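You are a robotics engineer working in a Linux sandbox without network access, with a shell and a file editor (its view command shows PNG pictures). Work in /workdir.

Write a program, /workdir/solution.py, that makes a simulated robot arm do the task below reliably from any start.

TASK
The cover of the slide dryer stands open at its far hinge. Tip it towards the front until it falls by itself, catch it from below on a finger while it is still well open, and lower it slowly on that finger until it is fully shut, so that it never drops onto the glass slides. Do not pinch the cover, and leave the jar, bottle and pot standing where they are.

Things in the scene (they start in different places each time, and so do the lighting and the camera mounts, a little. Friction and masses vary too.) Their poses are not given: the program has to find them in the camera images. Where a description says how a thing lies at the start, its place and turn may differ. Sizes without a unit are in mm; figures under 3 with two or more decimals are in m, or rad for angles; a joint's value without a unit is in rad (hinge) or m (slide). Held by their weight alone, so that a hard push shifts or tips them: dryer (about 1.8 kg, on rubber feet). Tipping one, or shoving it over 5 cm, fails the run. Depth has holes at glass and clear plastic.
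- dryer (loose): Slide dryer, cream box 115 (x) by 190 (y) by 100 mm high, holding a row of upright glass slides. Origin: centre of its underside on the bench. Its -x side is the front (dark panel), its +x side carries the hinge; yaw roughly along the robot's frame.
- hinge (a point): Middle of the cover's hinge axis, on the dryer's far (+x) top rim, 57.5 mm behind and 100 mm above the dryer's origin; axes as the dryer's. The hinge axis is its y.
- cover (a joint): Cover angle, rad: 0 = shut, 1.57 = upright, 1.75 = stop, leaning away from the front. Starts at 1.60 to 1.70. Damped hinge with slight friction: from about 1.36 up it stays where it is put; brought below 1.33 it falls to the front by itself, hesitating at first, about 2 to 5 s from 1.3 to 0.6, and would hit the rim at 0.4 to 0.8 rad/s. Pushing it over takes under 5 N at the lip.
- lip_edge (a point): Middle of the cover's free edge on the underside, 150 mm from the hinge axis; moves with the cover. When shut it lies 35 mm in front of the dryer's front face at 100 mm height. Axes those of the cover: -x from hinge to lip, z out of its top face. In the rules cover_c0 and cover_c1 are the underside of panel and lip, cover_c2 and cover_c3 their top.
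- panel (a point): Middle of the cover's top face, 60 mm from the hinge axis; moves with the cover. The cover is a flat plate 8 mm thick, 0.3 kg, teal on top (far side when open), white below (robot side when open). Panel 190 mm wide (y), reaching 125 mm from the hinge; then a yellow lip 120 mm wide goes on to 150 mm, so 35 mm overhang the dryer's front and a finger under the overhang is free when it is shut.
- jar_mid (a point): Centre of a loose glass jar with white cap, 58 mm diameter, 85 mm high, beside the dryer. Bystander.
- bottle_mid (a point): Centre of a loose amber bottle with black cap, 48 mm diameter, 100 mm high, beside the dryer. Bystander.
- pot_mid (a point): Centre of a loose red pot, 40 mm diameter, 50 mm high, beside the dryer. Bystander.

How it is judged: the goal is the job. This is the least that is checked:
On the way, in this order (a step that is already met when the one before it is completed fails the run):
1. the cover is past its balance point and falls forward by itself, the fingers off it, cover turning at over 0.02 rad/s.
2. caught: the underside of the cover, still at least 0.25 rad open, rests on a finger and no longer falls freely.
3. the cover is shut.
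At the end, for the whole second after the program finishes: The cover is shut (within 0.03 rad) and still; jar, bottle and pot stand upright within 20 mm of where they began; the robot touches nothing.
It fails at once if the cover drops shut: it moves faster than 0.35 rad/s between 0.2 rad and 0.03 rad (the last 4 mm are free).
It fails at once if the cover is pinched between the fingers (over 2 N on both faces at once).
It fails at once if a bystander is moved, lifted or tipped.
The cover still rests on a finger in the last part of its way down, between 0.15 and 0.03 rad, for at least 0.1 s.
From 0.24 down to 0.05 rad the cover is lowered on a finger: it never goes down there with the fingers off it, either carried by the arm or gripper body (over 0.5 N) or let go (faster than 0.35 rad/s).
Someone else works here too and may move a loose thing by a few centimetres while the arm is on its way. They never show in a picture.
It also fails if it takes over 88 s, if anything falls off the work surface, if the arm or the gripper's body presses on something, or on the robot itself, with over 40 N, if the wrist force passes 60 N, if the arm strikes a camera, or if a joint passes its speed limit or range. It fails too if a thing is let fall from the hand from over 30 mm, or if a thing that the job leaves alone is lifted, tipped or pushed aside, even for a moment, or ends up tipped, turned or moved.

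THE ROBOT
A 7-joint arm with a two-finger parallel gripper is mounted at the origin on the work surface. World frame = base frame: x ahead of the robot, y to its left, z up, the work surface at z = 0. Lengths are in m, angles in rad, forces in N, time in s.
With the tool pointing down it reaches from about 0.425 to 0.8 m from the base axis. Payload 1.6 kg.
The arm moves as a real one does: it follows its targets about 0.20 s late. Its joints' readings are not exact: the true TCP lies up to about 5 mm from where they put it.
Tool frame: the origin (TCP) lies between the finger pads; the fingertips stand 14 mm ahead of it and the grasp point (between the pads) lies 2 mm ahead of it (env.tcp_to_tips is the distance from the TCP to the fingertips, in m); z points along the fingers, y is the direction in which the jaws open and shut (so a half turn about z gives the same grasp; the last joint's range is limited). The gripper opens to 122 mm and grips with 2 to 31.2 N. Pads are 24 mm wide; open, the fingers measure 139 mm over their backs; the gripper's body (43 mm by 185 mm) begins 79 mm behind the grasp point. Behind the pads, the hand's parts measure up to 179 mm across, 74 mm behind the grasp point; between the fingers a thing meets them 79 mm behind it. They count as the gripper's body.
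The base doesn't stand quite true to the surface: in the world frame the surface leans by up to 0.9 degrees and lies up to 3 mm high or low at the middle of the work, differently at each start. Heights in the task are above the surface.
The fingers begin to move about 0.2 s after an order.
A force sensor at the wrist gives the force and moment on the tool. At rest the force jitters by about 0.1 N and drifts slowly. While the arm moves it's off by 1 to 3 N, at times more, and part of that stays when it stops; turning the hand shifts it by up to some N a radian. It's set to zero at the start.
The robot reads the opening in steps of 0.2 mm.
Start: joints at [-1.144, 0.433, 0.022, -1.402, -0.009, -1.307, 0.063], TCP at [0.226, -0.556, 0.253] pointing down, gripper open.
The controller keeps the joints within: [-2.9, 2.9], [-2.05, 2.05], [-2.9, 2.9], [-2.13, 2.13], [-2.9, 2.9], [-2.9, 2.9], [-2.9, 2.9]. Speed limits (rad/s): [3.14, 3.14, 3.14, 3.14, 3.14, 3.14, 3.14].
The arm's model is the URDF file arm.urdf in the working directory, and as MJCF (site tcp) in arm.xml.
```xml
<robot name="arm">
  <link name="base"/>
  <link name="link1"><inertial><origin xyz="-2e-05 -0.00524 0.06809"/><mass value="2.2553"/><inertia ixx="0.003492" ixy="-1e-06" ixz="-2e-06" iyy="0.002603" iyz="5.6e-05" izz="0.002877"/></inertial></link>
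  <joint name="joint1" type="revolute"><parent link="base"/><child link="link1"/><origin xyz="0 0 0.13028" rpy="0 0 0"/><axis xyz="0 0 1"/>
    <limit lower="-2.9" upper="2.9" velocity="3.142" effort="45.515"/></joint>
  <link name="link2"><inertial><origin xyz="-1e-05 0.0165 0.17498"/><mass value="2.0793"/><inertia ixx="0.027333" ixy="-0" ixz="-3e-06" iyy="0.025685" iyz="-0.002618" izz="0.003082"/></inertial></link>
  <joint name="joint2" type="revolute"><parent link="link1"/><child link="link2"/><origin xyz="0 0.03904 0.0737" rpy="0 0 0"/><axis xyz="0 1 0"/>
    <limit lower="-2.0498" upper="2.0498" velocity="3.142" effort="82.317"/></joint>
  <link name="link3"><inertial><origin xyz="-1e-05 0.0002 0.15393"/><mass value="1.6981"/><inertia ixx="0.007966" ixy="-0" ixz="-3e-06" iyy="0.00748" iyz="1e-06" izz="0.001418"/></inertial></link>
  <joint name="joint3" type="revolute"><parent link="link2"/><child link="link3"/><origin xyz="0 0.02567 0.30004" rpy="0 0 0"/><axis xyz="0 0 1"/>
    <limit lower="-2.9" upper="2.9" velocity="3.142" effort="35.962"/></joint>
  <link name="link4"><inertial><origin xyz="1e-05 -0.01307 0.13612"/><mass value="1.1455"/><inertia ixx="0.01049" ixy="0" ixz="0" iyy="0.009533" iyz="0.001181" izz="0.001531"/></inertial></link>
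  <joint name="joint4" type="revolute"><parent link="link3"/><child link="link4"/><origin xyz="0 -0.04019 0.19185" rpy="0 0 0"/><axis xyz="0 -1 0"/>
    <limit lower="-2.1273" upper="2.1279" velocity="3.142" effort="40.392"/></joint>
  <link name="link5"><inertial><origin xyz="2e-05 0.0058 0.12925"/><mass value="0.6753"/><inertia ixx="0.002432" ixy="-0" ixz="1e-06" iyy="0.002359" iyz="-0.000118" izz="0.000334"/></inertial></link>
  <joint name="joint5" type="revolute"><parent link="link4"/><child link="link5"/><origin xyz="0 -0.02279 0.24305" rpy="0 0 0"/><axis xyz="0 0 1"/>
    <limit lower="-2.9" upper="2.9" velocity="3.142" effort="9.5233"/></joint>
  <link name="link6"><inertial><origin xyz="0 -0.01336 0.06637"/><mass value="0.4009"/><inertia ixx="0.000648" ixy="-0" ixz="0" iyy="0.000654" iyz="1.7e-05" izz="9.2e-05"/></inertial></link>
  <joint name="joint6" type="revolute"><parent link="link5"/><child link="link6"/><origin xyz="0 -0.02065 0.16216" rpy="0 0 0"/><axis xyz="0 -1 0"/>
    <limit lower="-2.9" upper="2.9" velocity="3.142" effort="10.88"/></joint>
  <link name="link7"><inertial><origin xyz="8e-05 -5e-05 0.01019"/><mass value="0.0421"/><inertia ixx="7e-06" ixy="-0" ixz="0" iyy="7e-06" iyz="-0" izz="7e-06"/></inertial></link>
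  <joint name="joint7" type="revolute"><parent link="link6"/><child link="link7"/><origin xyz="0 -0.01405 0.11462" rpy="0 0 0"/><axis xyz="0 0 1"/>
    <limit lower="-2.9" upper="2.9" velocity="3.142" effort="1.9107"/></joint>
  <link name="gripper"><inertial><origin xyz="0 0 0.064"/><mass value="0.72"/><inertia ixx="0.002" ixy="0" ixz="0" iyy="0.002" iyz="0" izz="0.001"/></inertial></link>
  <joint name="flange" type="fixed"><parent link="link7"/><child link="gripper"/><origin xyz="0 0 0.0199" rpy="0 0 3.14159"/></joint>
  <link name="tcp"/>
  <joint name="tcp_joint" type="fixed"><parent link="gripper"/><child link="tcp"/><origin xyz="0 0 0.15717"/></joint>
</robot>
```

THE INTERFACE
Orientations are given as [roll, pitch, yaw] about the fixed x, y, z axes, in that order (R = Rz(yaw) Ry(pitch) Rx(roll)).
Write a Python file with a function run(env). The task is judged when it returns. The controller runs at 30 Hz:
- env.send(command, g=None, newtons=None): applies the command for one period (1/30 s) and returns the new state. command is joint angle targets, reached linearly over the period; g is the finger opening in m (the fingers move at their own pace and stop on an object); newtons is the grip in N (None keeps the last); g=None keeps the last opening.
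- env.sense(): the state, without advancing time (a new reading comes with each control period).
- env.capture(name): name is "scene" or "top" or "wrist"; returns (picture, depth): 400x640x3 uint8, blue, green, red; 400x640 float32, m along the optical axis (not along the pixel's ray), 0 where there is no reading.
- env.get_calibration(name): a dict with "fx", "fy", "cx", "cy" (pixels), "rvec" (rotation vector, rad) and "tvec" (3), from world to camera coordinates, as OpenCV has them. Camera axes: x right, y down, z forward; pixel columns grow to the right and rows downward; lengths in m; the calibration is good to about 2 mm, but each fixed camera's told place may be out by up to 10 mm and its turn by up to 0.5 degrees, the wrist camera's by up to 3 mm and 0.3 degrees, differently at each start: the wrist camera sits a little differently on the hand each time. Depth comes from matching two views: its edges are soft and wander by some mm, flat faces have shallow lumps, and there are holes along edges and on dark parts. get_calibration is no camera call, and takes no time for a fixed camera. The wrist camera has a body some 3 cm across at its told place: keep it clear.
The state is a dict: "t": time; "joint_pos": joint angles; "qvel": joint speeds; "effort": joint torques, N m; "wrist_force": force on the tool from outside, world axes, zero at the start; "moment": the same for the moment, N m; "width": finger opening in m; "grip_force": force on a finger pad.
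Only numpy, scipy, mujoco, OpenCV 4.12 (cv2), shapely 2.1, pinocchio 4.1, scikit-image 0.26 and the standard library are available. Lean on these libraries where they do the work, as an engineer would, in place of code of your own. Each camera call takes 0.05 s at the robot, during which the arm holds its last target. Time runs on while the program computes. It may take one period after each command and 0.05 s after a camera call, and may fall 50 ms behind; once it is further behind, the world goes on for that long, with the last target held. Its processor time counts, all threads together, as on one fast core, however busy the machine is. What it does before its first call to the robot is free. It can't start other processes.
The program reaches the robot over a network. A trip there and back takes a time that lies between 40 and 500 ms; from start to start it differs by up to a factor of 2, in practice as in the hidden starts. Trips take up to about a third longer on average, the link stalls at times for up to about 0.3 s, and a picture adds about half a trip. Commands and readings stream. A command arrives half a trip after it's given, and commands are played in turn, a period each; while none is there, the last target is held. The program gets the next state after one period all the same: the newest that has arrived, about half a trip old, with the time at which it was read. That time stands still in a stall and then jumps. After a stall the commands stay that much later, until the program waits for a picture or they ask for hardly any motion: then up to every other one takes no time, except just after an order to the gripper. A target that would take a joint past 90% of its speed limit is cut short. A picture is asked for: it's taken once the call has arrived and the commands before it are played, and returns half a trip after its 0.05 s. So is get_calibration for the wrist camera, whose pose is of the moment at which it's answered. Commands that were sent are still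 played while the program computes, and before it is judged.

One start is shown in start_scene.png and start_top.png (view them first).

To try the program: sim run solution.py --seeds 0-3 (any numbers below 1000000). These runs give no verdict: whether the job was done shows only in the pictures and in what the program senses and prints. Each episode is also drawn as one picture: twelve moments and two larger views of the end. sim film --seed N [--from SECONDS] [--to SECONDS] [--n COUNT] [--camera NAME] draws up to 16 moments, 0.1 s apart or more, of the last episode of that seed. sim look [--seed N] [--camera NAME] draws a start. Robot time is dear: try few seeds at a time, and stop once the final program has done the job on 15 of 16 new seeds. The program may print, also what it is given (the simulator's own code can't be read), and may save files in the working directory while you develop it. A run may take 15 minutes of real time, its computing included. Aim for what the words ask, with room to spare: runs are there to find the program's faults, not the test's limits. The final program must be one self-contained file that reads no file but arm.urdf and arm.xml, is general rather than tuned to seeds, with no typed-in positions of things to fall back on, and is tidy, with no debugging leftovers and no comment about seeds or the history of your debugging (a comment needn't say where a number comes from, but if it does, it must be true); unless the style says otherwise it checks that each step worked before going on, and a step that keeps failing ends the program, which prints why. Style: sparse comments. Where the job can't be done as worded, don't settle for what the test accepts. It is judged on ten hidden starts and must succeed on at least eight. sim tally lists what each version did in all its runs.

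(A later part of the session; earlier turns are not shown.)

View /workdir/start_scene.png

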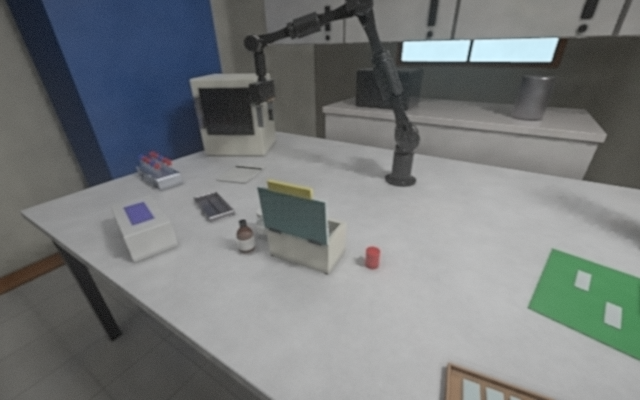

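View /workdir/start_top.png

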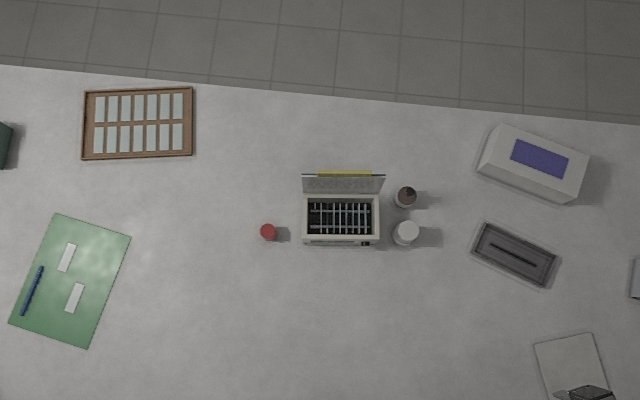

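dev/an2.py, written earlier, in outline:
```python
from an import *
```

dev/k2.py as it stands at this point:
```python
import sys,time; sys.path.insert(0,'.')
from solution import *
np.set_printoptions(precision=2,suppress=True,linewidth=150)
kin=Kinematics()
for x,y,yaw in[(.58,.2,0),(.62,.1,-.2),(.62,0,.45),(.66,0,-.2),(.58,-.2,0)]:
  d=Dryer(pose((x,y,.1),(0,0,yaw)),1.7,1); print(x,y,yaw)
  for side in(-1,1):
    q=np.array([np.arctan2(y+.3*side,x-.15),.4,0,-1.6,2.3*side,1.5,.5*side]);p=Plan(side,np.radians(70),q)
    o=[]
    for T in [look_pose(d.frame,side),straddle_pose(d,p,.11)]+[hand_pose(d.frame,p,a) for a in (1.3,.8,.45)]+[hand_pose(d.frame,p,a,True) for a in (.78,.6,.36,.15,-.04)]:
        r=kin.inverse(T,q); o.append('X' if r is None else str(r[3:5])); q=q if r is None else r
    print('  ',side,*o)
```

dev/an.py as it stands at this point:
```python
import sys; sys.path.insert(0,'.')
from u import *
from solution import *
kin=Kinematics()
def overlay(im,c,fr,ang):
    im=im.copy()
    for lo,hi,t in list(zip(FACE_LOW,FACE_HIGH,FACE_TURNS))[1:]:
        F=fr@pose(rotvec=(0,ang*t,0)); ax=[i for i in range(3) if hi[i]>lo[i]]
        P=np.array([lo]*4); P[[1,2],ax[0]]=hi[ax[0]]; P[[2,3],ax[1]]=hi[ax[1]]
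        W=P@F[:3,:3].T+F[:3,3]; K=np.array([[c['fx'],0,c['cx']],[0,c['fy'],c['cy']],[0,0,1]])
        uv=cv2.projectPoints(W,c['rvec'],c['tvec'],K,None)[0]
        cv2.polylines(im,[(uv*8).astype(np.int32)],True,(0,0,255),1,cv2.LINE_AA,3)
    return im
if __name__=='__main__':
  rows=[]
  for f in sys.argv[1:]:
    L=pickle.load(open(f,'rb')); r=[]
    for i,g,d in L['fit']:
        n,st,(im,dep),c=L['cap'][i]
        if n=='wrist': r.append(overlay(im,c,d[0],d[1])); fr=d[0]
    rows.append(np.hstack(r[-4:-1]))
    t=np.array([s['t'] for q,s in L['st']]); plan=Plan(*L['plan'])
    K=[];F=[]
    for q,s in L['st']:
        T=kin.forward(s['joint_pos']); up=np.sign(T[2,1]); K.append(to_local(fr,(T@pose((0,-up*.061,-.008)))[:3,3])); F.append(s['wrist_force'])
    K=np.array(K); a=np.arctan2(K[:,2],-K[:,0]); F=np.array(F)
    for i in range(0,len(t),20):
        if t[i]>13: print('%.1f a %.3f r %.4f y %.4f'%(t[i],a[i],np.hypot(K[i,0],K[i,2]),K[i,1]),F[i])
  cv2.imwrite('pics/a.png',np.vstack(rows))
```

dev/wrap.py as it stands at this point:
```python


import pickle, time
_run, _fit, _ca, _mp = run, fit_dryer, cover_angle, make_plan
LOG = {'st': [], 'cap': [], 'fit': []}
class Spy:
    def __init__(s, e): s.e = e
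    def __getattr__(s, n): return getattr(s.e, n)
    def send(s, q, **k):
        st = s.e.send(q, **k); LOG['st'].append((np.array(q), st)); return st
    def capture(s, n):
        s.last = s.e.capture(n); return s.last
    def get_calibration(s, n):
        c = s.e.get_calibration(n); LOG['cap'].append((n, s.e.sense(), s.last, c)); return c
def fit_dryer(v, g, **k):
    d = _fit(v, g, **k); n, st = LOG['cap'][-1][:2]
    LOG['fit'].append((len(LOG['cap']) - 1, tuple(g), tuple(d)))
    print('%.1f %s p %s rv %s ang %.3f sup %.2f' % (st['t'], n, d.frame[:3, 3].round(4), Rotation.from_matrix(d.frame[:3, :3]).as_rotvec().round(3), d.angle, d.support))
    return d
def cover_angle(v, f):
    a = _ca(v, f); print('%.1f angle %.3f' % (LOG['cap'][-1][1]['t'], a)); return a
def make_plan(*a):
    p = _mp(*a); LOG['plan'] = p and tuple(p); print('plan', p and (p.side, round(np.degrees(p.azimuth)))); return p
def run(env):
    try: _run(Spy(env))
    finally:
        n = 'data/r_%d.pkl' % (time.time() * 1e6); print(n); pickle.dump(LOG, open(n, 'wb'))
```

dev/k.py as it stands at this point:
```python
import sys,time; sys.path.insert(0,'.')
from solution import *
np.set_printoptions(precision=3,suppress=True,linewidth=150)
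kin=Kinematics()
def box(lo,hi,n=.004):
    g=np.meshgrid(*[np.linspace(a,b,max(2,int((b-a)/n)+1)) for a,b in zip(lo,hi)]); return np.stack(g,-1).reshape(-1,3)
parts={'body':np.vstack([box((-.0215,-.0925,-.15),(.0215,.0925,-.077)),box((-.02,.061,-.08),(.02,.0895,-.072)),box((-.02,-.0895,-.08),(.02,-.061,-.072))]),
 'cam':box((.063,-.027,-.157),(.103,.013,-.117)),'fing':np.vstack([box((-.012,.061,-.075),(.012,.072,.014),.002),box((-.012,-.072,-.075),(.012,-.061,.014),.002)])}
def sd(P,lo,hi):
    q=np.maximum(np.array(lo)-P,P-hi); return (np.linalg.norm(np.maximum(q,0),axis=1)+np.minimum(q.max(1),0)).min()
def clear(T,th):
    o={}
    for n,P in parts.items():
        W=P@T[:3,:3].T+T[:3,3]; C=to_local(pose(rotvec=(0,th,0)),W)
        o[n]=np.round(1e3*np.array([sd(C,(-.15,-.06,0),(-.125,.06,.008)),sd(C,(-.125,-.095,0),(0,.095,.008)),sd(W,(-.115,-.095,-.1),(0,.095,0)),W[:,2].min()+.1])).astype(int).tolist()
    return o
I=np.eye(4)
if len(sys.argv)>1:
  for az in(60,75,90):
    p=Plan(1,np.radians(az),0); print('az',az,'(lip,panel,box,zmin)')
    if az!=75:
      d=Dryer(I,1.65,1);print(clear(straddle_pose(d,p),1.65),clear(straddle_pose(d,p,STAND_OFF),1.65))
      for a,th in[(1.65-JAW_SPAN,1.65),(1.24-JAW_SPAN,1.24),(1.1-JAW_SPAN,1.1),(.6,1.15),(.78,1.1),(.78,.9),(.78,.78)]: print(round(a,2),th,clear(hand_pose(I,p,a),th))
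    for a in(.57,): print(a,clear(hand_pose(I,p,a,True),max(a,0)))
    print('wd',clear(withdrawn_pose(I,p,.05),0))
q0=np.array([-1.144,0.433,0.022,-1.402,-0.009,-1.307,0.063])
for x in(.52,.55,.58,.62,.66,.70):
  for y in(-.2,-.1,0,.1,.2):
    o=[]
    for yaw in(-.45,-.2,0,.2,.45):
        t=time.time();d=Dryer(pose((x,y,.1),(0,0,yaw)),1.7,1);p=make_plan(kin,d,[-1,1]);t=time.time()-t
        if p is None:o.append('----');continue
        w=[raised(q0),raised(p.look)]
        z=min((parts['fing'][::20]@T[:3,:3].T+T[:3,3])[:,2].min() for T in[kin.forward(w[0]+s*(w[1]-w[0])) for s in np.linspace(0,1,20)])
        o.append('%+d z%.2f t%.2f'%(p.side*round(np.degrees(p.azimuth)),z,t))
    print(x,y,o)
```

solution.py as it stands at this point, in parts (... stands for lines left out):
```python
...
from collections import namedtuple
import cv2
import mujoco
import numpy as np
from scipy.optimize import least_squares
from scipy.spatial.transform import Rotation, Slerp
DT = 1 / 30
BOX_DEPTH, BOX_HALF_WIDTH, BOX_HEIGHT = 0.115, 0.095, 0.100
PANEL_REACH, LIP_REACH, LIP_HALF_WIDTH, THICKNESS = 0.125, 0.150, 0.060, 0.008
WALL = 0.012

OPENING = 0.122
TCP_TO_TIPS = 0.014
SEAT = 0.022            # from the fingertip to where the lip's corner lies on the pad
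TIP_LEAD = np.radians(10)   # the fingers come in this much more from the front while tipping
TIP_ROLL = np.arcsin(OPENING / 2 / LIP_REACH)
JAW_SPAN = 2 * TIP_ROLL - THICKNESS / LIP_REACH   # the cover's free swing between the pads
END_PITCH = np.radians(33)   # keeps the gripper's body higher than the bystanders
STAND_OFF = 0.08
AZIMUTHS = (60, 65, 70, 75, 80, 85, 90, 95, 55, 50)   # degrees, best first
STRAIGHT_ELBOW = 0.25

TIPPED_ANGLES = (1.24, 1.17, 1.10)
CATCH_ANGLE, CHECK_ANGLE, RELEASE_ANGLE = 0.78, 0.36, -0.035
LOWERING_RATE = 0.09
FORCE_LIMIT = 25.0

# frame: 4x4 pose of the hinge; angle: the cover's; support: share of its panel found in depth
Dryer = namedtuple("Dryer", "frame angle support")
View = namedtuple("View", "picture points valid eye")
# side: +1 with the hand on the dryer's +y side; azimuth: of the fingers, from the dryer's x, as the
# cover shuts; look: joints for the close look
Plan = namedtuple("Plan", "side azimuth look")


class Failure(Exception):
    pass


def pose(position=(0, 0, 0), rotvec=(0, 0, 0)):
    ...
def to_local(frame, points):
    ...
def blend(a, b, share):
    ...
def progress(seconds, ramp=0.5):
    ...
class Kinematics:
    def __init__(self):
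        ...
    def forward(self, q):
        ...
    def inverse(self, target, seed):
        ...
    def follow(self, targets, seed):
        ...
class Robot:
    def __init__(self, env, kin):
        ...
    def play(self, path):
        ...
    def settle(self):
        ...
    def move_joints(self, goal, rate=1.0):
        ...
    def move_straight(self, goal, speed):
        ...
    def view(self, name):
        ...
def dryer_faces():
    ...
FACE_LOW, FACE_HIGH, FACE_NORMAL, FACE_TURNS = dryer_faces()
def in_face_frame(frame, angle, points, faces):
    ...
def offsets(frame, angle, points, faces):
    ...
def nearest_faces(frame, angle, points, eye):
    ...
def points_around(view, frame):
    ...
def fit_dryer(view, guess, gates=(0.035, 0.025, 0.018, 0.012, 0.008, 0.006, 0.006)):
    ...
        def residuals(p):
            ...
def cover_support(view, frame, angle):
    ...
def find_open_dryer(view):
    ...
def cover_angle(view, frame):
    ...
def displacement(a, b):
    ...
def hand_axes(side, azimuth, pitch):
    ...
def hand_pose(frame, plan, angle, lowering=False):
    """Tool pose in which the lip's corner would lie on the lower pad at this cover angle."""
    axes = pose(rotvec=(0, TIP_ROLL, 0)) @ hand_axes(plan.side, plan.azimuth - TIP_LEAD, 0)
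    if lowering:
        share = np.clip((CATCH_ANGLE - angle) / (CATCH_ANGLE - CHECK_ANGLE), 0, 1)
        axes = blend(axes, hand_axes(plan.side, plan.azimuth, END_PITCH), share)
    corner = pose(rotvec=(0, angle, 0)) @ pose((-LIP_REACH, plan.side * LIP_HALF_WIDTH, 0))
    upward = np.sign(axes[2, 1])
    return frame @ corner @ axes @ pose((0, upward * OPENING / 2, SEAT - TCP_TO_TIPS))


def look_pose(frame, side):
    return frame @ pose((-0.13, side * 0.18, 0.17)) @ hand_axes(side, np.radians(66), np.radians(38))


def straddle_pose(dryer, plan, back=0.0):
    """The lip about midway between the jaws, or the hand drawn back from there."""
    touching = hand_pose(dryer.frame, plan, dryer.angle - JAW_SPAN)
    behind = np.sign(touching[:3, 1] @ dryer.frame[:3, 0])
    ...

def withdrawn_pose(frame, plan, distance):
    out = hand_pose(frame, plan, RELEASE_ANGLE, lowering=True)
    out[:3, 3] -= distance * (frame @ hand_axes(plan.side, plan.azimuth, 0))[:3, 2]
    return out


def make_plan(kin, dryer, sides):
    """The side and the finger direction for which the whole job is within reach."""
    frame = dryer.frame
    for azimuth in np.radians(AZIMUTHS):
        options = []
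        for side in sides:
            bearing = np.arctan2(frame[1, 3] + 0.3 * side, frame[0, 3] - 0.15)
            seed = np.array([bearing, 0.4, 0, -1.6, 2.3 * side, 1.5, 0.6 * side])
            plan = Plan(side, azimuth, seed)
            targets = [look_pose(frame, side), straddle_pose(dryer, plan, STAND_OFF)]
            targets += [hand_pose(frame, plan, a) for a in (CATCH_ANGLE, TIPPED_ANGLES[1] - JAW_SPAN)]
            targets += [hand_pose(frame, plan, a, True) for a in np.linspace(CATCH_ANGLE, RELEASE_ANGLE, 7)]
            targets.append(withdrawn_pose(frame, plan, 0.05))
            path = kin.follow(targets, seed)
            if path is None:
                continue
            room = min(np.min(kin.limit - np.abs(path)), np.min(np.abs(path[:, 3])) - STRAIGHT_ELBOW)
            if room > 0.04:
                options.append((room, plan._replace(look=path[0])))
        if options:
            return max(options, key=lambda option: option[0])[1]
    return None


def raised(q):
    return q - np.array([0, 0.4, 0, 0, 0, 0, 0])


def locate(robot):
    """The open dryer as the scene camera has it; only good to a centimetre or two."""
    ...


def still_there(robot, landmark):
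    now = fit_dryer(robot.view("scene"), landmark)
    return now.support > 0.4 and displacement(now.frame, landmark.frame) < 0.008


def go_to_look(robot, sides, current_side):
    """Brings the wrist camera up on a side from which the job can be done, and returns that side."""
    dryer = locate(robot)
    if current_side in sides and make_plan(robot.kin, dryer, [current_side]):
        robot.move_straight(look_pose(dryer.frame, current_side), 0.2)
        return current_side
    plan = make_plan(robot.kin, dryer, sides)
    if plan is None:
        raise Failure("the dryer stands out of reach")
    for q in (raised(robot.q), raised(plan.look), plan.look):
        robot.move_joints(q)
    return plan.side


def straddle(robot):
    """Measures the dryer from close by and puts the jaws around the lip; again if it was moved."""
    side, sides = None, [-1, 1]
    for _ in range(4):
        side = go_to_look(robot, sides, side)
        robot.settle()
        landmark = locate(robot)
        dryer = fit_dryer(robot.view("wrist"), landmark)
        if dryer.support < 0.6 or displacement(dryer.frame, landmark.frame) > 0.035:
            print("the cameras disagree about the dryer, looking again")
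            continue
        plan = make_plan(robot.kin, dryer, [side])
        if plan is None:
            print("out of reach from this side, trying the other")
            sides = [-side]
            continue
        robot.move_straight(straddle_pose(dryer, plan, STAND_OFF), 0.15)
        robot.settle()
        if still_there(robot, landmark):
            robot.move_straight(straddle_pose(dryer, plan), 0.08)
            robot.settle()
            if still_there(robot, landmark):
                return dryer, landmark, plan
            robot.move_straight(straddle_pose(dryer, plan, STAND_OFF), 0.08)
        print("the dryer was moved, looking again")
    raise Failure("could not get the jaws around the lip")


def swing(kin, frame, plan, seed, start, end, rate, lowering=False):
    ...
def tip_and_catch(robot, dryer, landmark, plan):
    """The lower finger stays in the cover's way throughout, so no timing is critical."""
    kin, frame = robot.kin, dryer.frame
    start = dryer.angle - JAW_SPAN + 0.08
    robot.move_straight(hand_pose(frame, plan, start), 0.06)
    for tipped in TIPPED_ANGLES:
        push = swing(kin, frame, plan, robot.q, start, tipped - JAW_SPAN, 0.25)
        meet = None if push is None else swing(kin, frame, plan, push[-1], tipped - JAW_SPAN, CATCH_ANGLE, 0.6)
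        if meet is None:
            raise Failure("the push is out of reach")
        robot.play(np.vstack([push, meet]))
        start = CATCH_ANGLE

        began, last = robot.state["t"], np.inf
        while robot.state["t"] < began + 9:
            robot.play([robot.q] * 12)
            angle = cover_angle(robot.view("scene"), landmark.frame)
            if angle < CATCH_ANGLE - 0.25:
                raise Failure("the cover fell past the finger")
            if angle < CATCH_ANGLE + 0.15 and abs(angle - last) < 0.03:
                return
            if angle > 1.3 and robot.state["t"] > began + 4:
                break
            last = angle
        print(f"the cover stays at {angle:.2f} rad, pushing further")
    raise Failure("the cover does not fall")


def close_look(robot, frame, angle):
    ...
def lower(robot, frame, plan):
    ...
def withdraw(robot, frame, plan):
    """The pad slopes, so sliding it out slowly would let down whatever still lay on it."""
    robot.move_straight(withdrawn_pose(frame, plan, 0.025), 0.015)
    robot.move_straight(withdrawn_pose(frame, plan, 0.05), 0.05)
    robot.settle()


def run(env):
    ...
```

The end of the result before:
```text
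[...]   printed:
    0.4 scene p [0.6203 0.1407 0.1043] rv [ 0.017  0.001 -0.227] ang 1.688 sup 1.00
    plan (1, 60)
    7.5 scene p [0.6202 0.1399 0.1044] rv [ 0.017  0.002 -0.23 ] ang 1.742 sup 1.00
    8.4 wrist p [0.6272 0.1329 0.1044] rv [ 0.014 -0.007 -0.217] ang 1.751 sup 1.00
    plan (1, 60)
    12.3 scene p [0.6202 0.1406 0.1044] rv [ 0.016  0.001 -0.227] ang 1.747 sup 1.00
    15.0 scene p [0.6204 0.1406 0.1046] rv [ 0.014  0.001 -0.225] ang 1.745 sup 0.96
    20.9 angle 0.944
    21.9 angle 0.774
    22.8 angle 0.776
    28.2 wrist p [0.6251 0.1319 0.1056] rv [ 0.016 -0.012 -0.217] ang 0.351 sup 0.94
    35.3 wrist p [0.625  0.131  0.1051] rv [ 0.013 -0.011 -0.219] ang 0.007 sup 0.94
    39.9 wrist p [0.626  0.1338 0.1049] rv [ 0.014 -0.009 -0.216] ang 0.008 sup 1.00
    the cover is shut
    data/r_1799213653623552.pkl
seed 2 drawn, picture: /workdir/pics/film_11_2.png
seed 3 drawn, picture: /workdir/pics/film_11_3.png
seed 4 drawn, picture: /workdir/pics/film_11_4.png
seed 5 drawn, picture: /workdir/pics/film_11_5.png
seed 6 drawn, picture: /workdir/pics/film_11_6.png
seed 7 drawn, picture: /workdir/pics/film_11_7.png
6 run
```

```bash
cd /workdir; cat > dev/an3.py <<'E'
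from an2 import *
def box(lo,hi,n=.01):
    g=np.meshgrid(*[np.linspace(a,b,max(2,int((b-a)/n)+1)) for a,b in zip(lo,hi)]); return np.stack(g,-1).reshape(-1,3)
H=np.vstack([box((-.0215,-.0925,-.17),(.0215,.0925,-.075)),box((.063,-.027,-.157),(.103,.013,-.117)),box((-.012,.061,-.075),(.012,.072,.014)),box((-.012,-.072,-.075),(.012,-.061,.014))])
for f in sys.argv[1:]:
    L=pickle.load(open(f,'rb'))
    w=[(i,d) for i,g,d in L['fit'] if L['cap'][i][0]=='wrist']; fr=w[0][1][0]; t0=L['cap'][w[0][0]][1]['t']
    dm=9
    for q,s in L['st'][::3]:
        if s['t']>t0: break
        T=kin.forward(s['joint_pos']); P=to_local(fr,H@T[:3,:3].T+T[:3,3]); dm=min(dm,np.linalg.norm(P-np.clip(P,(-.115,-.095,-.1),(.04,.095,.15)),axis=1).min())
    t=np.array([s['t'] for q,s in L['st']]);F=np.array([s['wrist_force'] for q,s in L['st']])
    dF=np.linalg.norm(F[6:]-F[:-6],axis=1); dF[t[6:]<8]=0
    fr=w[-1][1][0]; tt,ix=np.unique(t,return_index=True)
    K=np.array([to_local(fr,(T@pose((0,-np.sign(T[2,1])*.061,-.008)))[:3,3]) for T in[kin.forward(L['st'][i][1]['joint_pos']) for i in ix]])
    a=np.arctan2(K[:,2],-K[:,0]); r=-(a[2:]-a[:-2])/(tt[2:]-tt[:-2]); k=(a[1:-1]<.25)&(a[1:-1]>.02)&(tt[1:-1]>15)
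    print(f[-12:],fr[:2,3],'approach clearance %.3f'%dm,'Fmax %.1f'%np.linalg.norm(F,axis=1).max(),'dF %.1f at %.1f'%(dF.max(),t[dF.argmax()+3]),'rate max %.3f'%r[k].max())
    if '-v' in sys.argv[0:1] or dF.max()>3:
        i=dF.argmax(); print(np.c_[t,F][i-6:i+24:2])
E
python dev/an3.py data/r_*
cat > dev/k2.py <<'E'
import sys,time; sys.path.insert(0,'.')
from solution import *
np.set_printoptions(precision=2,suppress=True,linewidth=150)
kin=Kinematics()
for x,y,yaw in[(.66,.2,-.3),(.7,.15,-.4),(.72,.2,0)]:
  d=Dryer(pose((x,y,.1),(0,0,yaw)),1.75,1); print(x,y,yaw)
  for side,az in((-1,80),(-1,95),(1,60)):
    q=np.array([np.arctan2(y+.3*side,x-.15),.4,0,-1.6,2.3*side,1.5,.5*side]);p=Plan(side,np.radians(az),q)
    o=[]
    for T in [look_pose(d.frame,side),straddle_pose(d,p,.08)]+[hand_pose(d.frame,p,a) for a in (.8,.39)]+[hand_pose(d.frame,p,a,True) for a in (.6,.36,.15,-.04)]:
        r=kin.inverse(T,q); o.append('X' if r is None else str(r[3:5])); q=q if r is None else r
    print('  ',side,az,*o)
E
python dev/k2.py; sim film --seed 3 --from 13 --to 22 --n 12 --camera wrist
```

```text
24016083.pkl [ 0.5683 -0.0307] approach clearance 0.062 Fmax 5.6 dF 2.8 at 18.3 rate max 0.127
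24881030.pkl [0.6842 0.0662] approach clearance 0.076 Fmax 4.0 dF 3.0 at 18.4 rate max 0.146
[[18.1083  0.7665  0.9405 -1.2251]
 [18.175  -0.1234  1.4308 -1.0796]
 [18.2417 -0.4377  1.1878 -1.1972]
 [18.3083 -0.9545  1.4234 -1.7631]
 [18.375  -0.0133  1.4124 -0.6038]
 [18.4417  0.8966  0.5365 -1.199 ]
 [18.5083  1.3781 -0.4742 -1.6422]
 [18.5667  1.6782  1.1342 -1.6229]
 [18.6417  0.2018  1.1022 -1.4001]
 [18.7083  1.2957  1.3327 -1.2787]
 [18.775   1.2149  0.682  -0.9628]
 [18.8417  0.5188  0.9848 -0.9382]
 [19.4     0.4767  0.6779 -0.7979]
 [19.4667  0.6302  1.0345 -1.0841]
 [19.5333  0.7688  0.7682 -1.1729]]
25362636.pkl [ 0.6257 -0.0795] approach clearance 0.070 Fmax 3.7 dF 2.7 at 9.1 rate max 0.133
26661736.pkl [ 0.6429 -0.015 ] approach clearance 0.079 Fmax 4.8 dF 2.3 at 10.1 rate max 0.143
50775100.pkl [ 0.6769 -0.1102] approach clearance 0.074 Fmax 5.5 dF 2.8 at 29.4 rate max 0.140
53623552.pkl [0.626  0.1338] approach clearance 0.077 Fmax 3.8 dF 2.5 at 10.6 rate max 0.146
0.66 0.2 -0.3
   -1 80 X [-1.79 -1.81] [-2.04 -1.56] X [-2.02 -1.69] [-2.03 -1.86] X X
   -1 95 X [-1.79 -1.67] [-2.01 -1.51] X [-1.93 -1.72] [-1.91 -1.98] [-2.05 -1.87] X
   1 60 [-0.28  2.29] X [-0.72  2.38] [-1.06  2.24] [-0.86  2.42] [-1.05  2.5 ] [-1.2   2.41] [-1.29  2.31]
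0.7 0.15 -0.4
   -1 80 X [-1.75 -1.78] [-1.99 -1.54] X [-1.97 -1.67] [-1.97 -1.85] X X
   -1 95 X [-1.75 -1.63] [-1.96 -1.47] X [-1.88 -1.69] [-1.85 -1.96] [-2.   -1.86] X
   1 60 X X [-0.53  2.35] [-0.93  2.22] [-0.7  2.4] [-0.93  2.49] [-1.08  2.4 ] [-1.18  2.31]
0.72 0.2 0
   -1 80 [-1.81 -2.13] [-1.19 -1.98] [-1.58 -1.87] [-1.84 -1.71] [-1.57 -1.99] [-1.63 -2.15] [-1.81 -2.03] [-1.95 -1.87]
   -1 95 [-1.81 -2.13] [-1.15 -1.81] [-1.51 -1.77] [-1.7  -1.76] [-1.44 -1.96] [-1.48 -2.22] [-1.65 -2.18] [-1.79 -2.1 ]
   1 60 [-0.84  2.31] X [-0.89  2.28] [-1.28  2.09] [-1.02  2.3 ] [-1.19  2.36] [-1.37  2.25] [-1.49  2.12]
picture: /workdir/pics/part_0_3.png
```

View /workdir/pics/part_0_3.png

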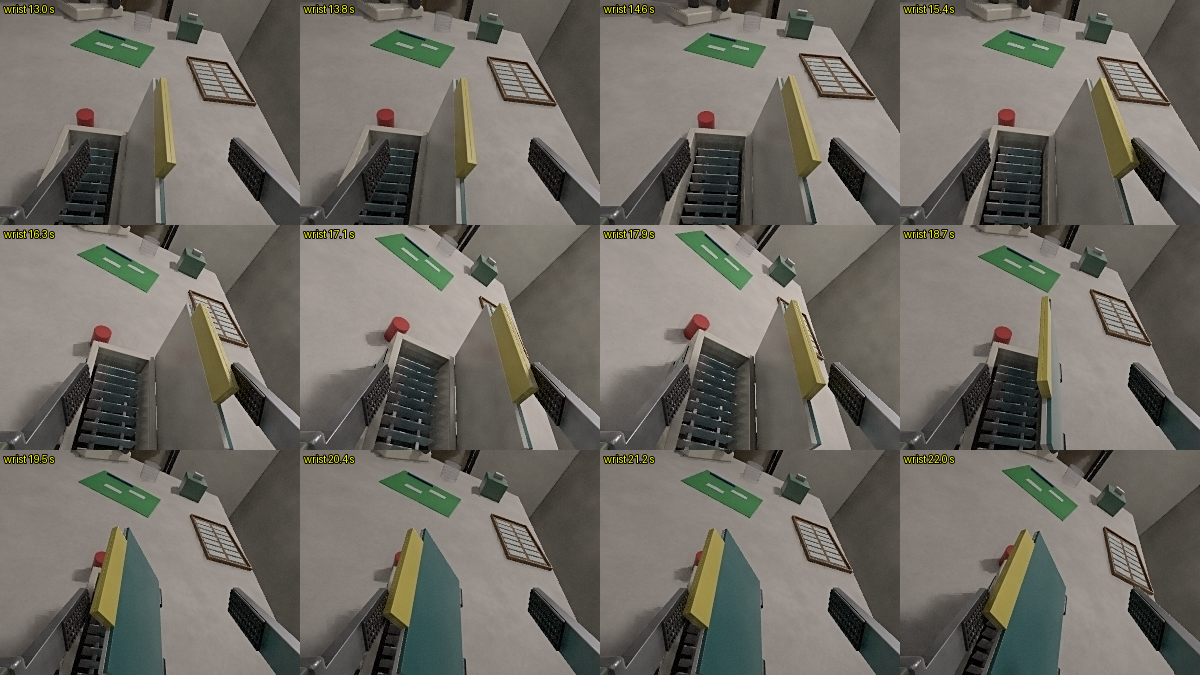

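```bash
cd /workdir; python - <<'E'
s=open('solution.py').read()
a=s.index('def make_plan'); b=s.index('def raised')
s=s[:a]+'''def joint_room(kin, dryer, plan):
    """How far the joints stay from their limits, and the elbow from straight, over the whole job."""
    frame = dryer.frame
    targets = [look_pose(frame, plan), straddle_pose(dryer, plan, STAND_OFF)]
    targets += [hand_pose(frame, plan, a) for a in (CATCH_ANGLE, TIPPED_ANGLES[1] - JAW_SPAN)]
    targets += [hand_pose(frame, plan, a, True) for a in np.linspace(CATCH_ANGLE, RELEASE_ANGLE, 7)]
    targets.append(withdrawn_pose(frame, plan, WITHDRAWAL))
    path = kin.follow(targets, rough_posture(frame, plan.side))
    if path is None:
        return -np.inf
    return min(np.min(kin.limit - np.abs(path)), np.min(np.abs(path[:, 3])) - STRAIGHT_ELBOW)


def rough_posture(frame, side):
    bearing = np.arctan2(frame[1, 3] + 0.3 * side, frame[0, 3] - 0.15)
    return np.array([bearing, 0.4, 0, -1.6, 2.3 * side, 1.5, 0.6 * side])


def make_plan(kin, dryer, sides):
    for azimuths in AZIMUTHS:
        plans = [Plan(side, *azimuths) for side in sides]
        room, plan = max((joint_room(kin, dryer, plan), plan) for plan in plans)
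        if room > 0.04:
            return plan
    return None


'''+s[b:]
a=s.index('def go_to_look'); b=s.index('def straddle(')
s=s[:a]+'''def go_to_look(robot, sides, current_side):
    """Brings the wrist camera up on a side from which the job can be done, and returns that side."""
    kin, dryer = robot.kin, locate(robot)
    if current_side in sides and (plan := make_plan(kin, dryer, [current_side])):
        robot.move_straight(look_pose(dryer.frame, plan), 0.2)
        return current_side
    plan = make_plan(kin, dryer, sides)
    if plan is None:
        raise Failure("the dryer stands out of reach")
    goal = kin.inverse(look_pose(dryer.frame, plan), rough_posture(dryer.frame, plan.side))
    for q in (raised(robot.q), raised(goal), goal):
        robot.move_joints(q)
    return plan.side


'''+s[b:]
s=s.replace('''def look_pose(frame, side):
    return frame @ pose((-0.13, side * 0.18, 0.17)) @ hand_axes(side, np.radians(66), np.radians(38))
''','''def look_pose(frame, plan):
    """The wrist camera sees the front, one side and the cover from here."""
    around = pose((-BOX_DEPTH / 2, 0, 0), (0, 0, -plan.side * (plan.tip_azimuth - np.radians(50)) / 2))
    axes = hand_axes(plan.side, np.radians(66), np.radians(38))
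    return frame @ around @ pose((-0.075, plan.side * 0.18, 0.17)) @ axes
''')
s=s.replace("plan.azimuth - TIP_LEAD","plan.tip_azimuth").replace("plan.azimuth","plan.end_azimuth")
s=s.replace("TIP_LEAD = np.radians(10)   # the fingers come in this much more from the front while tipping\n","")
s=s.replace("STAND_OFF = 0.08\nAZIMUTHS = (60, 65, 70, 75, 80, 85, 90, 95, 55, 50)   # degrees, best first\n","""STAND_OFF, WITHDRAWAL = 0.08, 0.05
# Finger directions from the dryer's x, while tipping and while shutting; best first.
AZIMUTHS = np.radians([(end - 10, end) for end in range(60, 90, 5)]
                      + [(35, 60), (20, 60), (80, 90), (85, 95), (10, 55)])
""")
s=s.replace('''# side: +1 with the hand on the dryer's +y side; azimuth: of the fingers, from the dryer's x, as the
# cover shuts; look: joints for the close look
Plan = namedtuple("Plan", "side azimuth look")''','''# side: +1 with the hand on the dryer's +y side, -1 on the other
Plan = namedtuple("Plan", "side tip_azimuth end_azimuth")''')
s=s.replace("withdrawn_pose(frame, plan, 0.025)","withdrawn_pose(frame, plan, WITHDRAWAL / 2)").replace("withdrawn_pose(frame, plan, 0.05)","withdrawn_pose(frame, plan, WITHDRAWAL)")
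s=s.replace("JAW_SPAN + 0.08","JAW_SPAN + 0.1")
open('solution.py','w').write(s)
s=open('dev/wrap.py').read().replace("round(np.degrees(p.azimuth))","np.degrees(p[1:]).round()")
open('dev/wrap.py','w').write(s)
s=open('dev/k.py').read()
s=s[:s.index('if len(sys.argv)')]+'''
for az in[(10,55),(20,60),(85,95)]:
    p=Plan(1,*np.radians(az)); print(az); d=Dryer(I,1.65,1)
    print(clear(look_pose(I,p),1.65)); print(clear(straddle_pose(d,p,STAND_OFF),1.65));print(clear(straddle_pose(d,p),1.65))
    for a,th in[(1.24-JAW_SPAN,1.24),(.78,1.1)]: print(round(a,2),th,clear(hand_pose(I,p,a),th))
    for a in(.78,.57,-.035): print(a,clear(hand_pose(I,p,a,True),max(a,0)))
q0=np.array([-1.144,0.433,0.022,-1.402,-0.009,-1.307,0.063])
ALL=np.vstack([v[::15] for v in parts.values()])
def dist(q,fr):
    T=kin.forward(q);P=to_local(fr,ALL@T[:3,:3].T+T[:3,3]); return np.linalg.norm(P-np.clip(P,(-.115,-.095,-.1),(.04,.095,.15)),axis=1).min()
for x in(.53,.57,.62,.67,.70,.73):
  for y in(-.21,-.1,0,.1,.21):
    o=[]
    for yaw in(-.42,-.2,0,.2,.42):
        d=Dryer(pose((x,y,.1),(0,0,yaw)),1.75,1);p=make_plan(kin,d,[-1,1])
        if p is None:o.append('-----------------');continue
        g=kin.inverse(look_pose(d.frame,p),rough_posture(d.frame,p.side)); w=[raised(q0),raised(g),g]
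        c=min(dist(w[i]+s*(w[i+1]-w[i]),d.frame) for i in(0,1) for s in np.linspace(0,1,25))
        A,B=kin.forward(g),straddle_pose(d,p,STAND_OFF)
        P=kin.follow([blend(A,B,s) for s in np.linspace(0,1,30)],g)
        ok=P is not None and np.abs(np.diff(P,axis=0)).max()
        o.append('%+d/%d c%.2f %.2f'%(p.side*round(np.degrees(p[1])),round(np.degrees(p[2])),c,ok))
    print(x,y,o)
'''
open('dev/k.py','w').write(s)
E
python dev/k.py
```

```text
(10, 55)
{'body': [252, 253, 245, 244], 'cam': [334, 333, 309, 332], 'fing': [177, 180, 159, 205]}
{'body': [146, 164, 253, 353], 'cam': [194, 217, 331, 431], 'fing': [76, 94, 178, 278]}
{'body': [66, 85, 177, 277], 'cam': [115, 139, 255, 355], 'fing': [50, 51, 102, 202]}
0.46 1.24 {'body': [61, 81, 123, 193], 'cam': [118, 140, 197, 288], 'fing': [0, 9, 43, 141]}
0.78 1.1 {'body': [56, 76, 156, 251], 'cam': [105, 130, 233, 333], 'fing': [46, 49, 79, 179]}
0.78 {'body': [61, 81, 156, 251], 'cam': [122, 141, 233, 333], 'fing': [0, 10, 79, 179]}
0.57 {'body': [61, 67, 123, 211], 'cam': [129, 148, 216, 312], 'fing': [0, 10, 54, 154]}
-0.035 {'body': [58, 50, 62, 104], 'cam': [126, 144, 157, 190], 'fing': [4, 14, 14, 73]}
(20, 60)
{'body': [246, 245, 244, 244], 'cam': [327, 325, 306, 332], 'fing': [170, 172, 158, 205]}
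{'body': [146, 157, 246, 344], 'cam': [196, 219, 333, 433], 'fing': [76, 90, 174, 274]}
{'body': [66, 78, 172, 271], 'cam': [121, 144, 261, 361], 'fing': [50, 50, 101, 201]}
0.46 1.24 {'body': [62, 76, 117, 189], 'cam': [124, 145, 202, 292], 'fing': [0, 9, 42, 140]}
0.78 1.1 {'body': [57, 70, 150, 245], 'cam': [111, 136, 238, 338], 'fing': [46, 49, 78, 178]}
0.78 {'body': [61, 75, 150, 245], 'cam': [127, 147, 238, 338], 'fing': [0, 10, 78, 178]}
0.57 {'body': [61, 62, 117, 206], 'cam': [129, 148, 216, 313], 'fing': [0, 10, 54, 154]}
-0.035 {'body': [58, 47, 58, 104], 'cam': [126, 142, 155, 190], 'fing': [4, 14, 15, 73]}
(85, 95)
{'body': [204, 195, 253, 244], 'cam': [281, 267, 303, 332], 'fing': [126, 120, 168, 205]}
{'body': [149, 116, 158, 211], 'cam': [198, 178, 263, 318], 'fing': [77, 62, 121, 219]}
{'body': [69, 36, 111, 205], 'cam': [124, 115, 222, 311], 'fing': [50, 54, 112, 212]}
0.46 1.24 {'body': [64, 33, 58, 134], 'cam': [127, 116, 169, 252], 'fing': [0, 13, 52, 148]}
0.78 1.1 {'body': [68, 35, 88, 180], 'cam': [119, 108, 202, 290], 'fing': [46, 49, 89, 189]}
0.78 {'body': [64, 33, 88, 180], 'cam': [131, 118, 202, 290], 'fing': [0, 14, 89, 189]}
0.57 {'body': [62, 28, 72, 160], 'cam': [130, 122, 190, 283], 'fing': [0, 12, 62, 160]}
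-0.035 {'body': [56, 26, 32, 105], 'cam': [125, 125, 137, 191], 'fing': [4, 10, 21, 73]}
0.53 -0.21 ['+60/70 c0.10 0.05', '-60/70 c0.10 0.05', '-50/60 c0.10 0.05', '-50/60 c0.10 0.05', '-50/60 c0.10 0.05']
0.53 -0.1 ['+50/60 c0.10 0.05', '+70/80 c0.10 0.05', '-70/80 c0.10 0.05', '-50/60 c0.10 0.05', '-50/60 c0.10 0.05']
0.53 0 ['+50/60 c0.10 0.05', '+55/65 c0.10 0.05', '+75/85 c0.10 0.05', '-70/80 c0.10 0.05', '-50/60 c0.10 0.05']
0.53 0.1 ['+50/60 c0.10 0.05', '+50/60 c0.10 0.05', '+50/60 c0.10 0.05', '+75/85 c0.10 0.05', '-65/75 c0.10 0.05']
0.53 0.21 ['+50/60 c0.10 0.06', '+50/60 c0.10 0.05', '+50/60 c0.10 0.05', '+50/60 c0.10 0.05', '+70/80 c0.10 0.05']
0.57 -0.21 ['+50/60 c0.10 0.05', '-55/65 c0.10 0.05', '-50/60 c0.10 0.05', '-50/60 c0.10 0.06', '-35/60 c0.10 0.05']
0.57 -0.1 ['+50/60 c0.10 0.05', '+60/70 c0.10 0.05', '-60/70 c0.10 0.05', '-50/60 c0.10 0.05', '-50/60 c0.10 0.05']
0.57 0 ['+50/60 c0.10 0.05', '+50/60 c0.10 0.05', '+65/75 c0.10 0.05', '-60/70 c0.10 0.05', '-50/60 c0.10 0.05']
0.57 0.1 ['+50/60 c0.10 0.05', '+50/60 c0.10 0.05', '+50/60 c0.10 0.05', '+65/75 c0.10 0.05', '-55/65 c0.10 0.05']
0.57 0.21 ['+35/60 c0.10 0.05', '+50/60 c0.10 0.06', '+50/60 c0.10 0.05', '+50/60 c0.10 0.05', '+60/70 c0.10 0.05']
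0.62 -0.21 ['+50/60 c0.10 0.05', '-50/60 c0.10 0.05', '-50/60 c0.10 0.06', '-35/60 c0.10 0.05', '-20/60 c0.10 0.05']
0.62 -0.1 ['+50/60 c0.10 0.05', '+50/60 c0.10 0.05', '-50/60 c0.10 0.05', '-50/60 c0.10 0.05', '-50/60 c0.10 0.07']
0.62 0 ['+50/60 c0.10 0.06', '+50/60 c0.10 0.05', '+50/60 c0.10 0.05', '-50/60 c0.10 0.05', '-50/60 c0.10 0.05']
0.62 0.1 ['+35/60 c0.10 0.05', '+50/60 c0.10 0.05', '+50/60 c0.10 0.05', '+55/65 c0.10 0.05', '-50/60 c0.10 0.05']
0.62 0.21 ['+20/60 c0.10 0.05', '+35/60 c0.10 0.06', '+50/60 c0.10 0.06', '+50/60 c0.10 0.05', '-50/60 c0.10 0.05']
0.67 -0.21 ['+50/60 c0.10 0.06', '-50/60 c0.10 0.05', '+60/70 c0.10 0.05', '+75/85 c0.10 0.04', '-----------------']
0.67 -0.1 ['+50/60 c0.10 0.06', '+50/60 c0.10 0.05', '-50/60 c0.10 0.05', '-50/60 c0.10 0.06', '-20/60 c0.10 0.05']
0.67 0 ['+35/60 c0.10 0.06', '+50/60 c0.10 0.06', '+50/60 c0.10 0.05', '-50/60 c0.10 0.05', '+75/85 c0.10 0.05']
0.67 0.1 ['+20/60 c0.10 0.05', '+50/60 c0.10 0.07', '+50/60 c0.10 0.05', '+50/60 c0.10 0.05', '-50/60 c0.10 0.06']
0.67 0.21 ['-----------------', '+20/60 c0.10 0.05', '-75/85 c0.10 0.05', '+50/60 c0.10 0.06', '-50/60 c0.10 0.06']
0.7 -0.21 ['+50/60 c0.10 0.06', '-50/60 c0.10 0.06', '+55/65 c0.10 0.05', '+70/80 c0.10 0.05', '+80/90 c0.10 0.03']
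0.7 -0.1 ['-70/80 c0.10 0.05', '+50/60 c0.10 0.05', '-50/60 c0.10 0.06', '+65/75 c0.10 0.05', '-20/60 c0.10 0.06']
0.7 0 ['+20/60 c0.10 0.05', '+50/60 c0.10 0.06', '+50/60 c0.10 0.05', '-50/60 c0.10 0.06', '+70/80 c0.10 0.05']
0.7 0.1 ['+20/60 c0.10 0.06', '-75/85 c0.10 0.05', '+50/60 c0.10 0.06', '+50/60 c0.10 0.05', '-50/60 c0.10 0.07']
0.7 0.21 ['-----------------', '-85/95 c0.11 0.04', '-70/80 c0.10 0.05', '+50/60 c0.10 0.06', '-50/60 c0.10 0.06']
0.73 -0.21 ['-50/60 c0.10 0.05', '+50/60 c0.10 0.06', '+50/60 c0.10 0.06', '+60/70 c0.10 0.05', '+75/85 c0.10 0.04']
0.73 -0.1 ['-65/75 c0.10 0.05', '+50/60 c0.10 0.06', '-50/60 c0.10 0.06', '+55/65 c0.10 0.05', '+70/80 c0.10 0.04']
0.73 0 ['+20/60 c0.10 0.07', '-60/70 c0.10 0.05', '+50/60 c0.10 0.06', '+50/60 c0.10 0.05', '+65/75 c0.10 0.05']
0.73 0.1 ['-85/95 c0.11 0.04', '-70/80 c0.10 0.05', '+50/60 c0.10 0.07', '+50/60 c0.10 0.05', '+50/60 c0.10 0.06']
0.73 0.21 ['-----------------', '-75/85 c0.10 0.05', '-60/70 c0.10 0.05', '-50/60 c0.10 0.05', '+50/60 c0.10 0.05']
```

```bash
cd /workdir; mv data/r_* old; cat > dev/spoof.py <<'E'

_gc = Spy.get_calibration
def gc(s, n):
    c = dict(_gc(s, n))
    if len(LOG['cap']) <= NCAP:
        c['tvec'] = np.array(c['tvec']) - cv2.Rodrigues(np.array(c['rvec']))[0] @ np.array(SHIFT)
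    return c
Spy.get_calibration = gc
E
(cat solution.py dev/wrap.py dev/spoof.py; echo "NCAP=4; SHIFT=[.025,.025,0]; TIPPED_ANGLES=(1.45,1.17,1.1); AZIMUTHS=np.radians([(20,60),(35,60),(50,60)])") > dbgA.py
(cat solution.py dev/wrap.py dev/spoof.py; echo "NCAP=3; SHIFT=[-.02,.03,0]; AZIMUTHS=np.radians([(85,95),(80,90),(70,80)])") > dbgB.py
sim run dbgA.py --seeds 7; sim run dbgB.py --seeds 3; python dev/an3.py data/r_*; python dev/an.py data/r_* >/dev/null
```

View /workdir/pics/a.png

```text
seed 7: ran (59.37 s, 1.49 s of it while the program computed)
  peaks (forces smoothed over 0.04 s; joint_speed as a share of its limit): {'wrist_N': 4.38, 'joint_speed': 0.37}
  printed:
    0.4 scene p [0.6453 0.1657 0.1043] rv [ 0.017  0.001 -0.227] ang 1.688 sup 1.00
    plan (1, array([20., 60.]))
    7.2 scene p [0.6453 0.1649 0.1045] rv [ 0.015  0.001 -0.224] ang 1.743 sup 1.00
    8.2 wrist p [0.6523 0.1577 0.1044] rv [ 0.013 -0.007 -0.215] ang 1.751 sup 1.00
    plan (1, array([20., 60.]))
    11.8 scene p [0.645  0.1651 0.1046] rv [ 0.014  0.    -0.225] ang 1.748 sup 1.00
    14.4 scene p [0.6199 0.1403 0.1044] rv [ 0.015  0.    -0.229] ang 1.752 sup 0.90
    the dryer was moved, looking again
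    16.6 scene p [0.62   0.1403 0.1044] rv [ 0.014 -0.001 -0.225] ang 1.748 sup 1.00
    plan (1, array([20., 60.]))
    19.9 scene p [0.6201 0.1404 0.1047] rv [ 0.014  0.001 -0.224] ang 1.749 sup 1.00
    20.9 wrist p [0.6271 0.1334 0.1042] rv [ 0.015 -0.006 -0.217] ang 1.750 sup 1.00
    plan (1, array([20., 60.]))
    24.2 scene p [0.6203 0.1397 0.1046] rv [ 0.015  0.002 -0.224] ang 1.744 sup 1.00
    26.9 scene p [0.6203 0.1399 0.1047] rv [ 0.016  0.003 -0.225] ang 1.744 sup 0.94
    31.7 angle 1.438
    32.6 angle 1.441
    33.6 angle 1.437
    34.5 angle 1.439
    35.5 angle 1.440
    the cover stays at 1.44 rad, pushing further
    39.5 angle 0.756
    40.5 angle 0.780
    46.1 wrist p [0.6251 0.1316 0.1054] rv [ 0.015 -0.011 -0.22 ] ang 0.348 sup 0.94
    53.2 wrist p [0.6249 0.1322 0.1048] rv [ 0.014 -0.01  -0.222] ang 0.007 sup 0.94
    57.8 wrist p [0.626  0.1339 0.105 ] rv [ 0.014 -0.01  -0.216] ang 0.008 sup 1.00
    the cover is shut
    data/r_1799213791286369.pkl
seed 7 drawn, picture: /workdir/pics/film_12_7.png
1 run
seed 3: ran (46.97 s, 1.34 s of it while the program computed)
  peaks (forces smoothed over 0.04 s; joint_speed as a share of its limit): {'wrist_N': 5.33, 'joint_speed': 0.42}
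  printed:
    0.3 scene p [0.5514 0.0051 0.0932] rv [ 0.005 -0.018  0.094] ang 1.663 sup 1.00
    plan (-1, array([85., 95.]))
    7.0 scene p [0.5515 0.005  0.0932] rv [ 0.002 -0.016  0.105] ang 1.739 sup 1.00
    7.7 wrist p [ 0.5497 -0.0019  0.0984] rv [-0.006 -0.017  0.091] ang 1.748 sup 1.00
    plan (-1, array([85., 95.]))
    11.3 scene p [ 0.5718 -0.0259  0.0934] rv [ 0.    -0.015  0.096] ang 1.736 sup 1.00
    the dryer was moved, looking again
    11.8 scene p [ 0.5716 -0.0256  0.0933] rv [ 0.001 -0.017  0.096] ang 1.742 sup 1.00
    plan (-1, array([85., 95.]))
    15.4 scene p [ 0.5714 -0.0251  0.0932] rv [ 0.001 -0.016  0.098] ang 1.739 sup 1.00
    16.1 wrist p [ 0.5698 -0.0319  0.0984] rv [-0.006 -0.018  0.091] ang 1.750 sup 1.00
    plan (-1, array([85., 95.]))
    19.6 scene p [ 0.5713 -0.0264  0.0932] rv [ 0.005 -0.018  0.095] ang 1.746 sup 1.00
    22.0 scene p [ 0.5714 -0.0256  0.0931] rv [ 0.    -0.019  0.096] ang 1.741 sup 1.00
    27.8 angle 1.044
    28.5 angle 0.790
    29.3 angle 0.780
    34.2 wrist p [ 0.5697 -0.0264  0.1005] rv [-0.005 -0.022  0.087] ang 0.359 sup 0.76
    41.2 wrist p [ 0.5687 -0.0282  0.1002] rv [-0.004 -0.022  0.076] ang 0.005 sup 0.74
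    45.4 wrist p [ 0.569  -0.0289  0.0996] rv [-0.003 -0.02   0.075] ang 0.005 sup 0.93
    the cover is shut
    data/r_1799213824324751.pkl
seed 3 drawn, picture: /workdir/pics/film_13_3.png
1 run
91286369.pkl [0.626  0.1339] approach clearance 0.078 Fmax 4.7 dF 5.2 at 39.6 rate max 0.149
[[38.7083  0.4    -0.0928  0.8471]
 [38.775  -0.1327 -0.2539  0.4019]
 [38.85    0.3796  0.0719  0.6852]
 [38.9083  0.7502 -0.1153  0.5274]
 [38.975  -0.0906 -0.194   0.0484]
 [39.6    -4.172   0.0275  1.453 ]
 [39.675  -4.2366  0.6271  1.9468]
 [39.7417 -3.8948  0.699   2.1765]
 [39.8    -3.4844  0.8933  1.8189]
 [39.875  -3.7565  1.3164  1.6771]
 [39.9333 -3.2169  0.687   1.722 ]
 [40.6083 -2.9136  1.4665  1.0691]
 [40.6833 -2.9883  1.4011  1.0635]
 [40.7417 -2.8565  1.689   1.3377]
 [40.8167 -2.4138  1.729   1.1469]]
24324751.pkl [ 0.569  -0.0289] approach clearance 0.070 Fmax 6.1 dF 2.9 at 13.7 rate max 0.102
```

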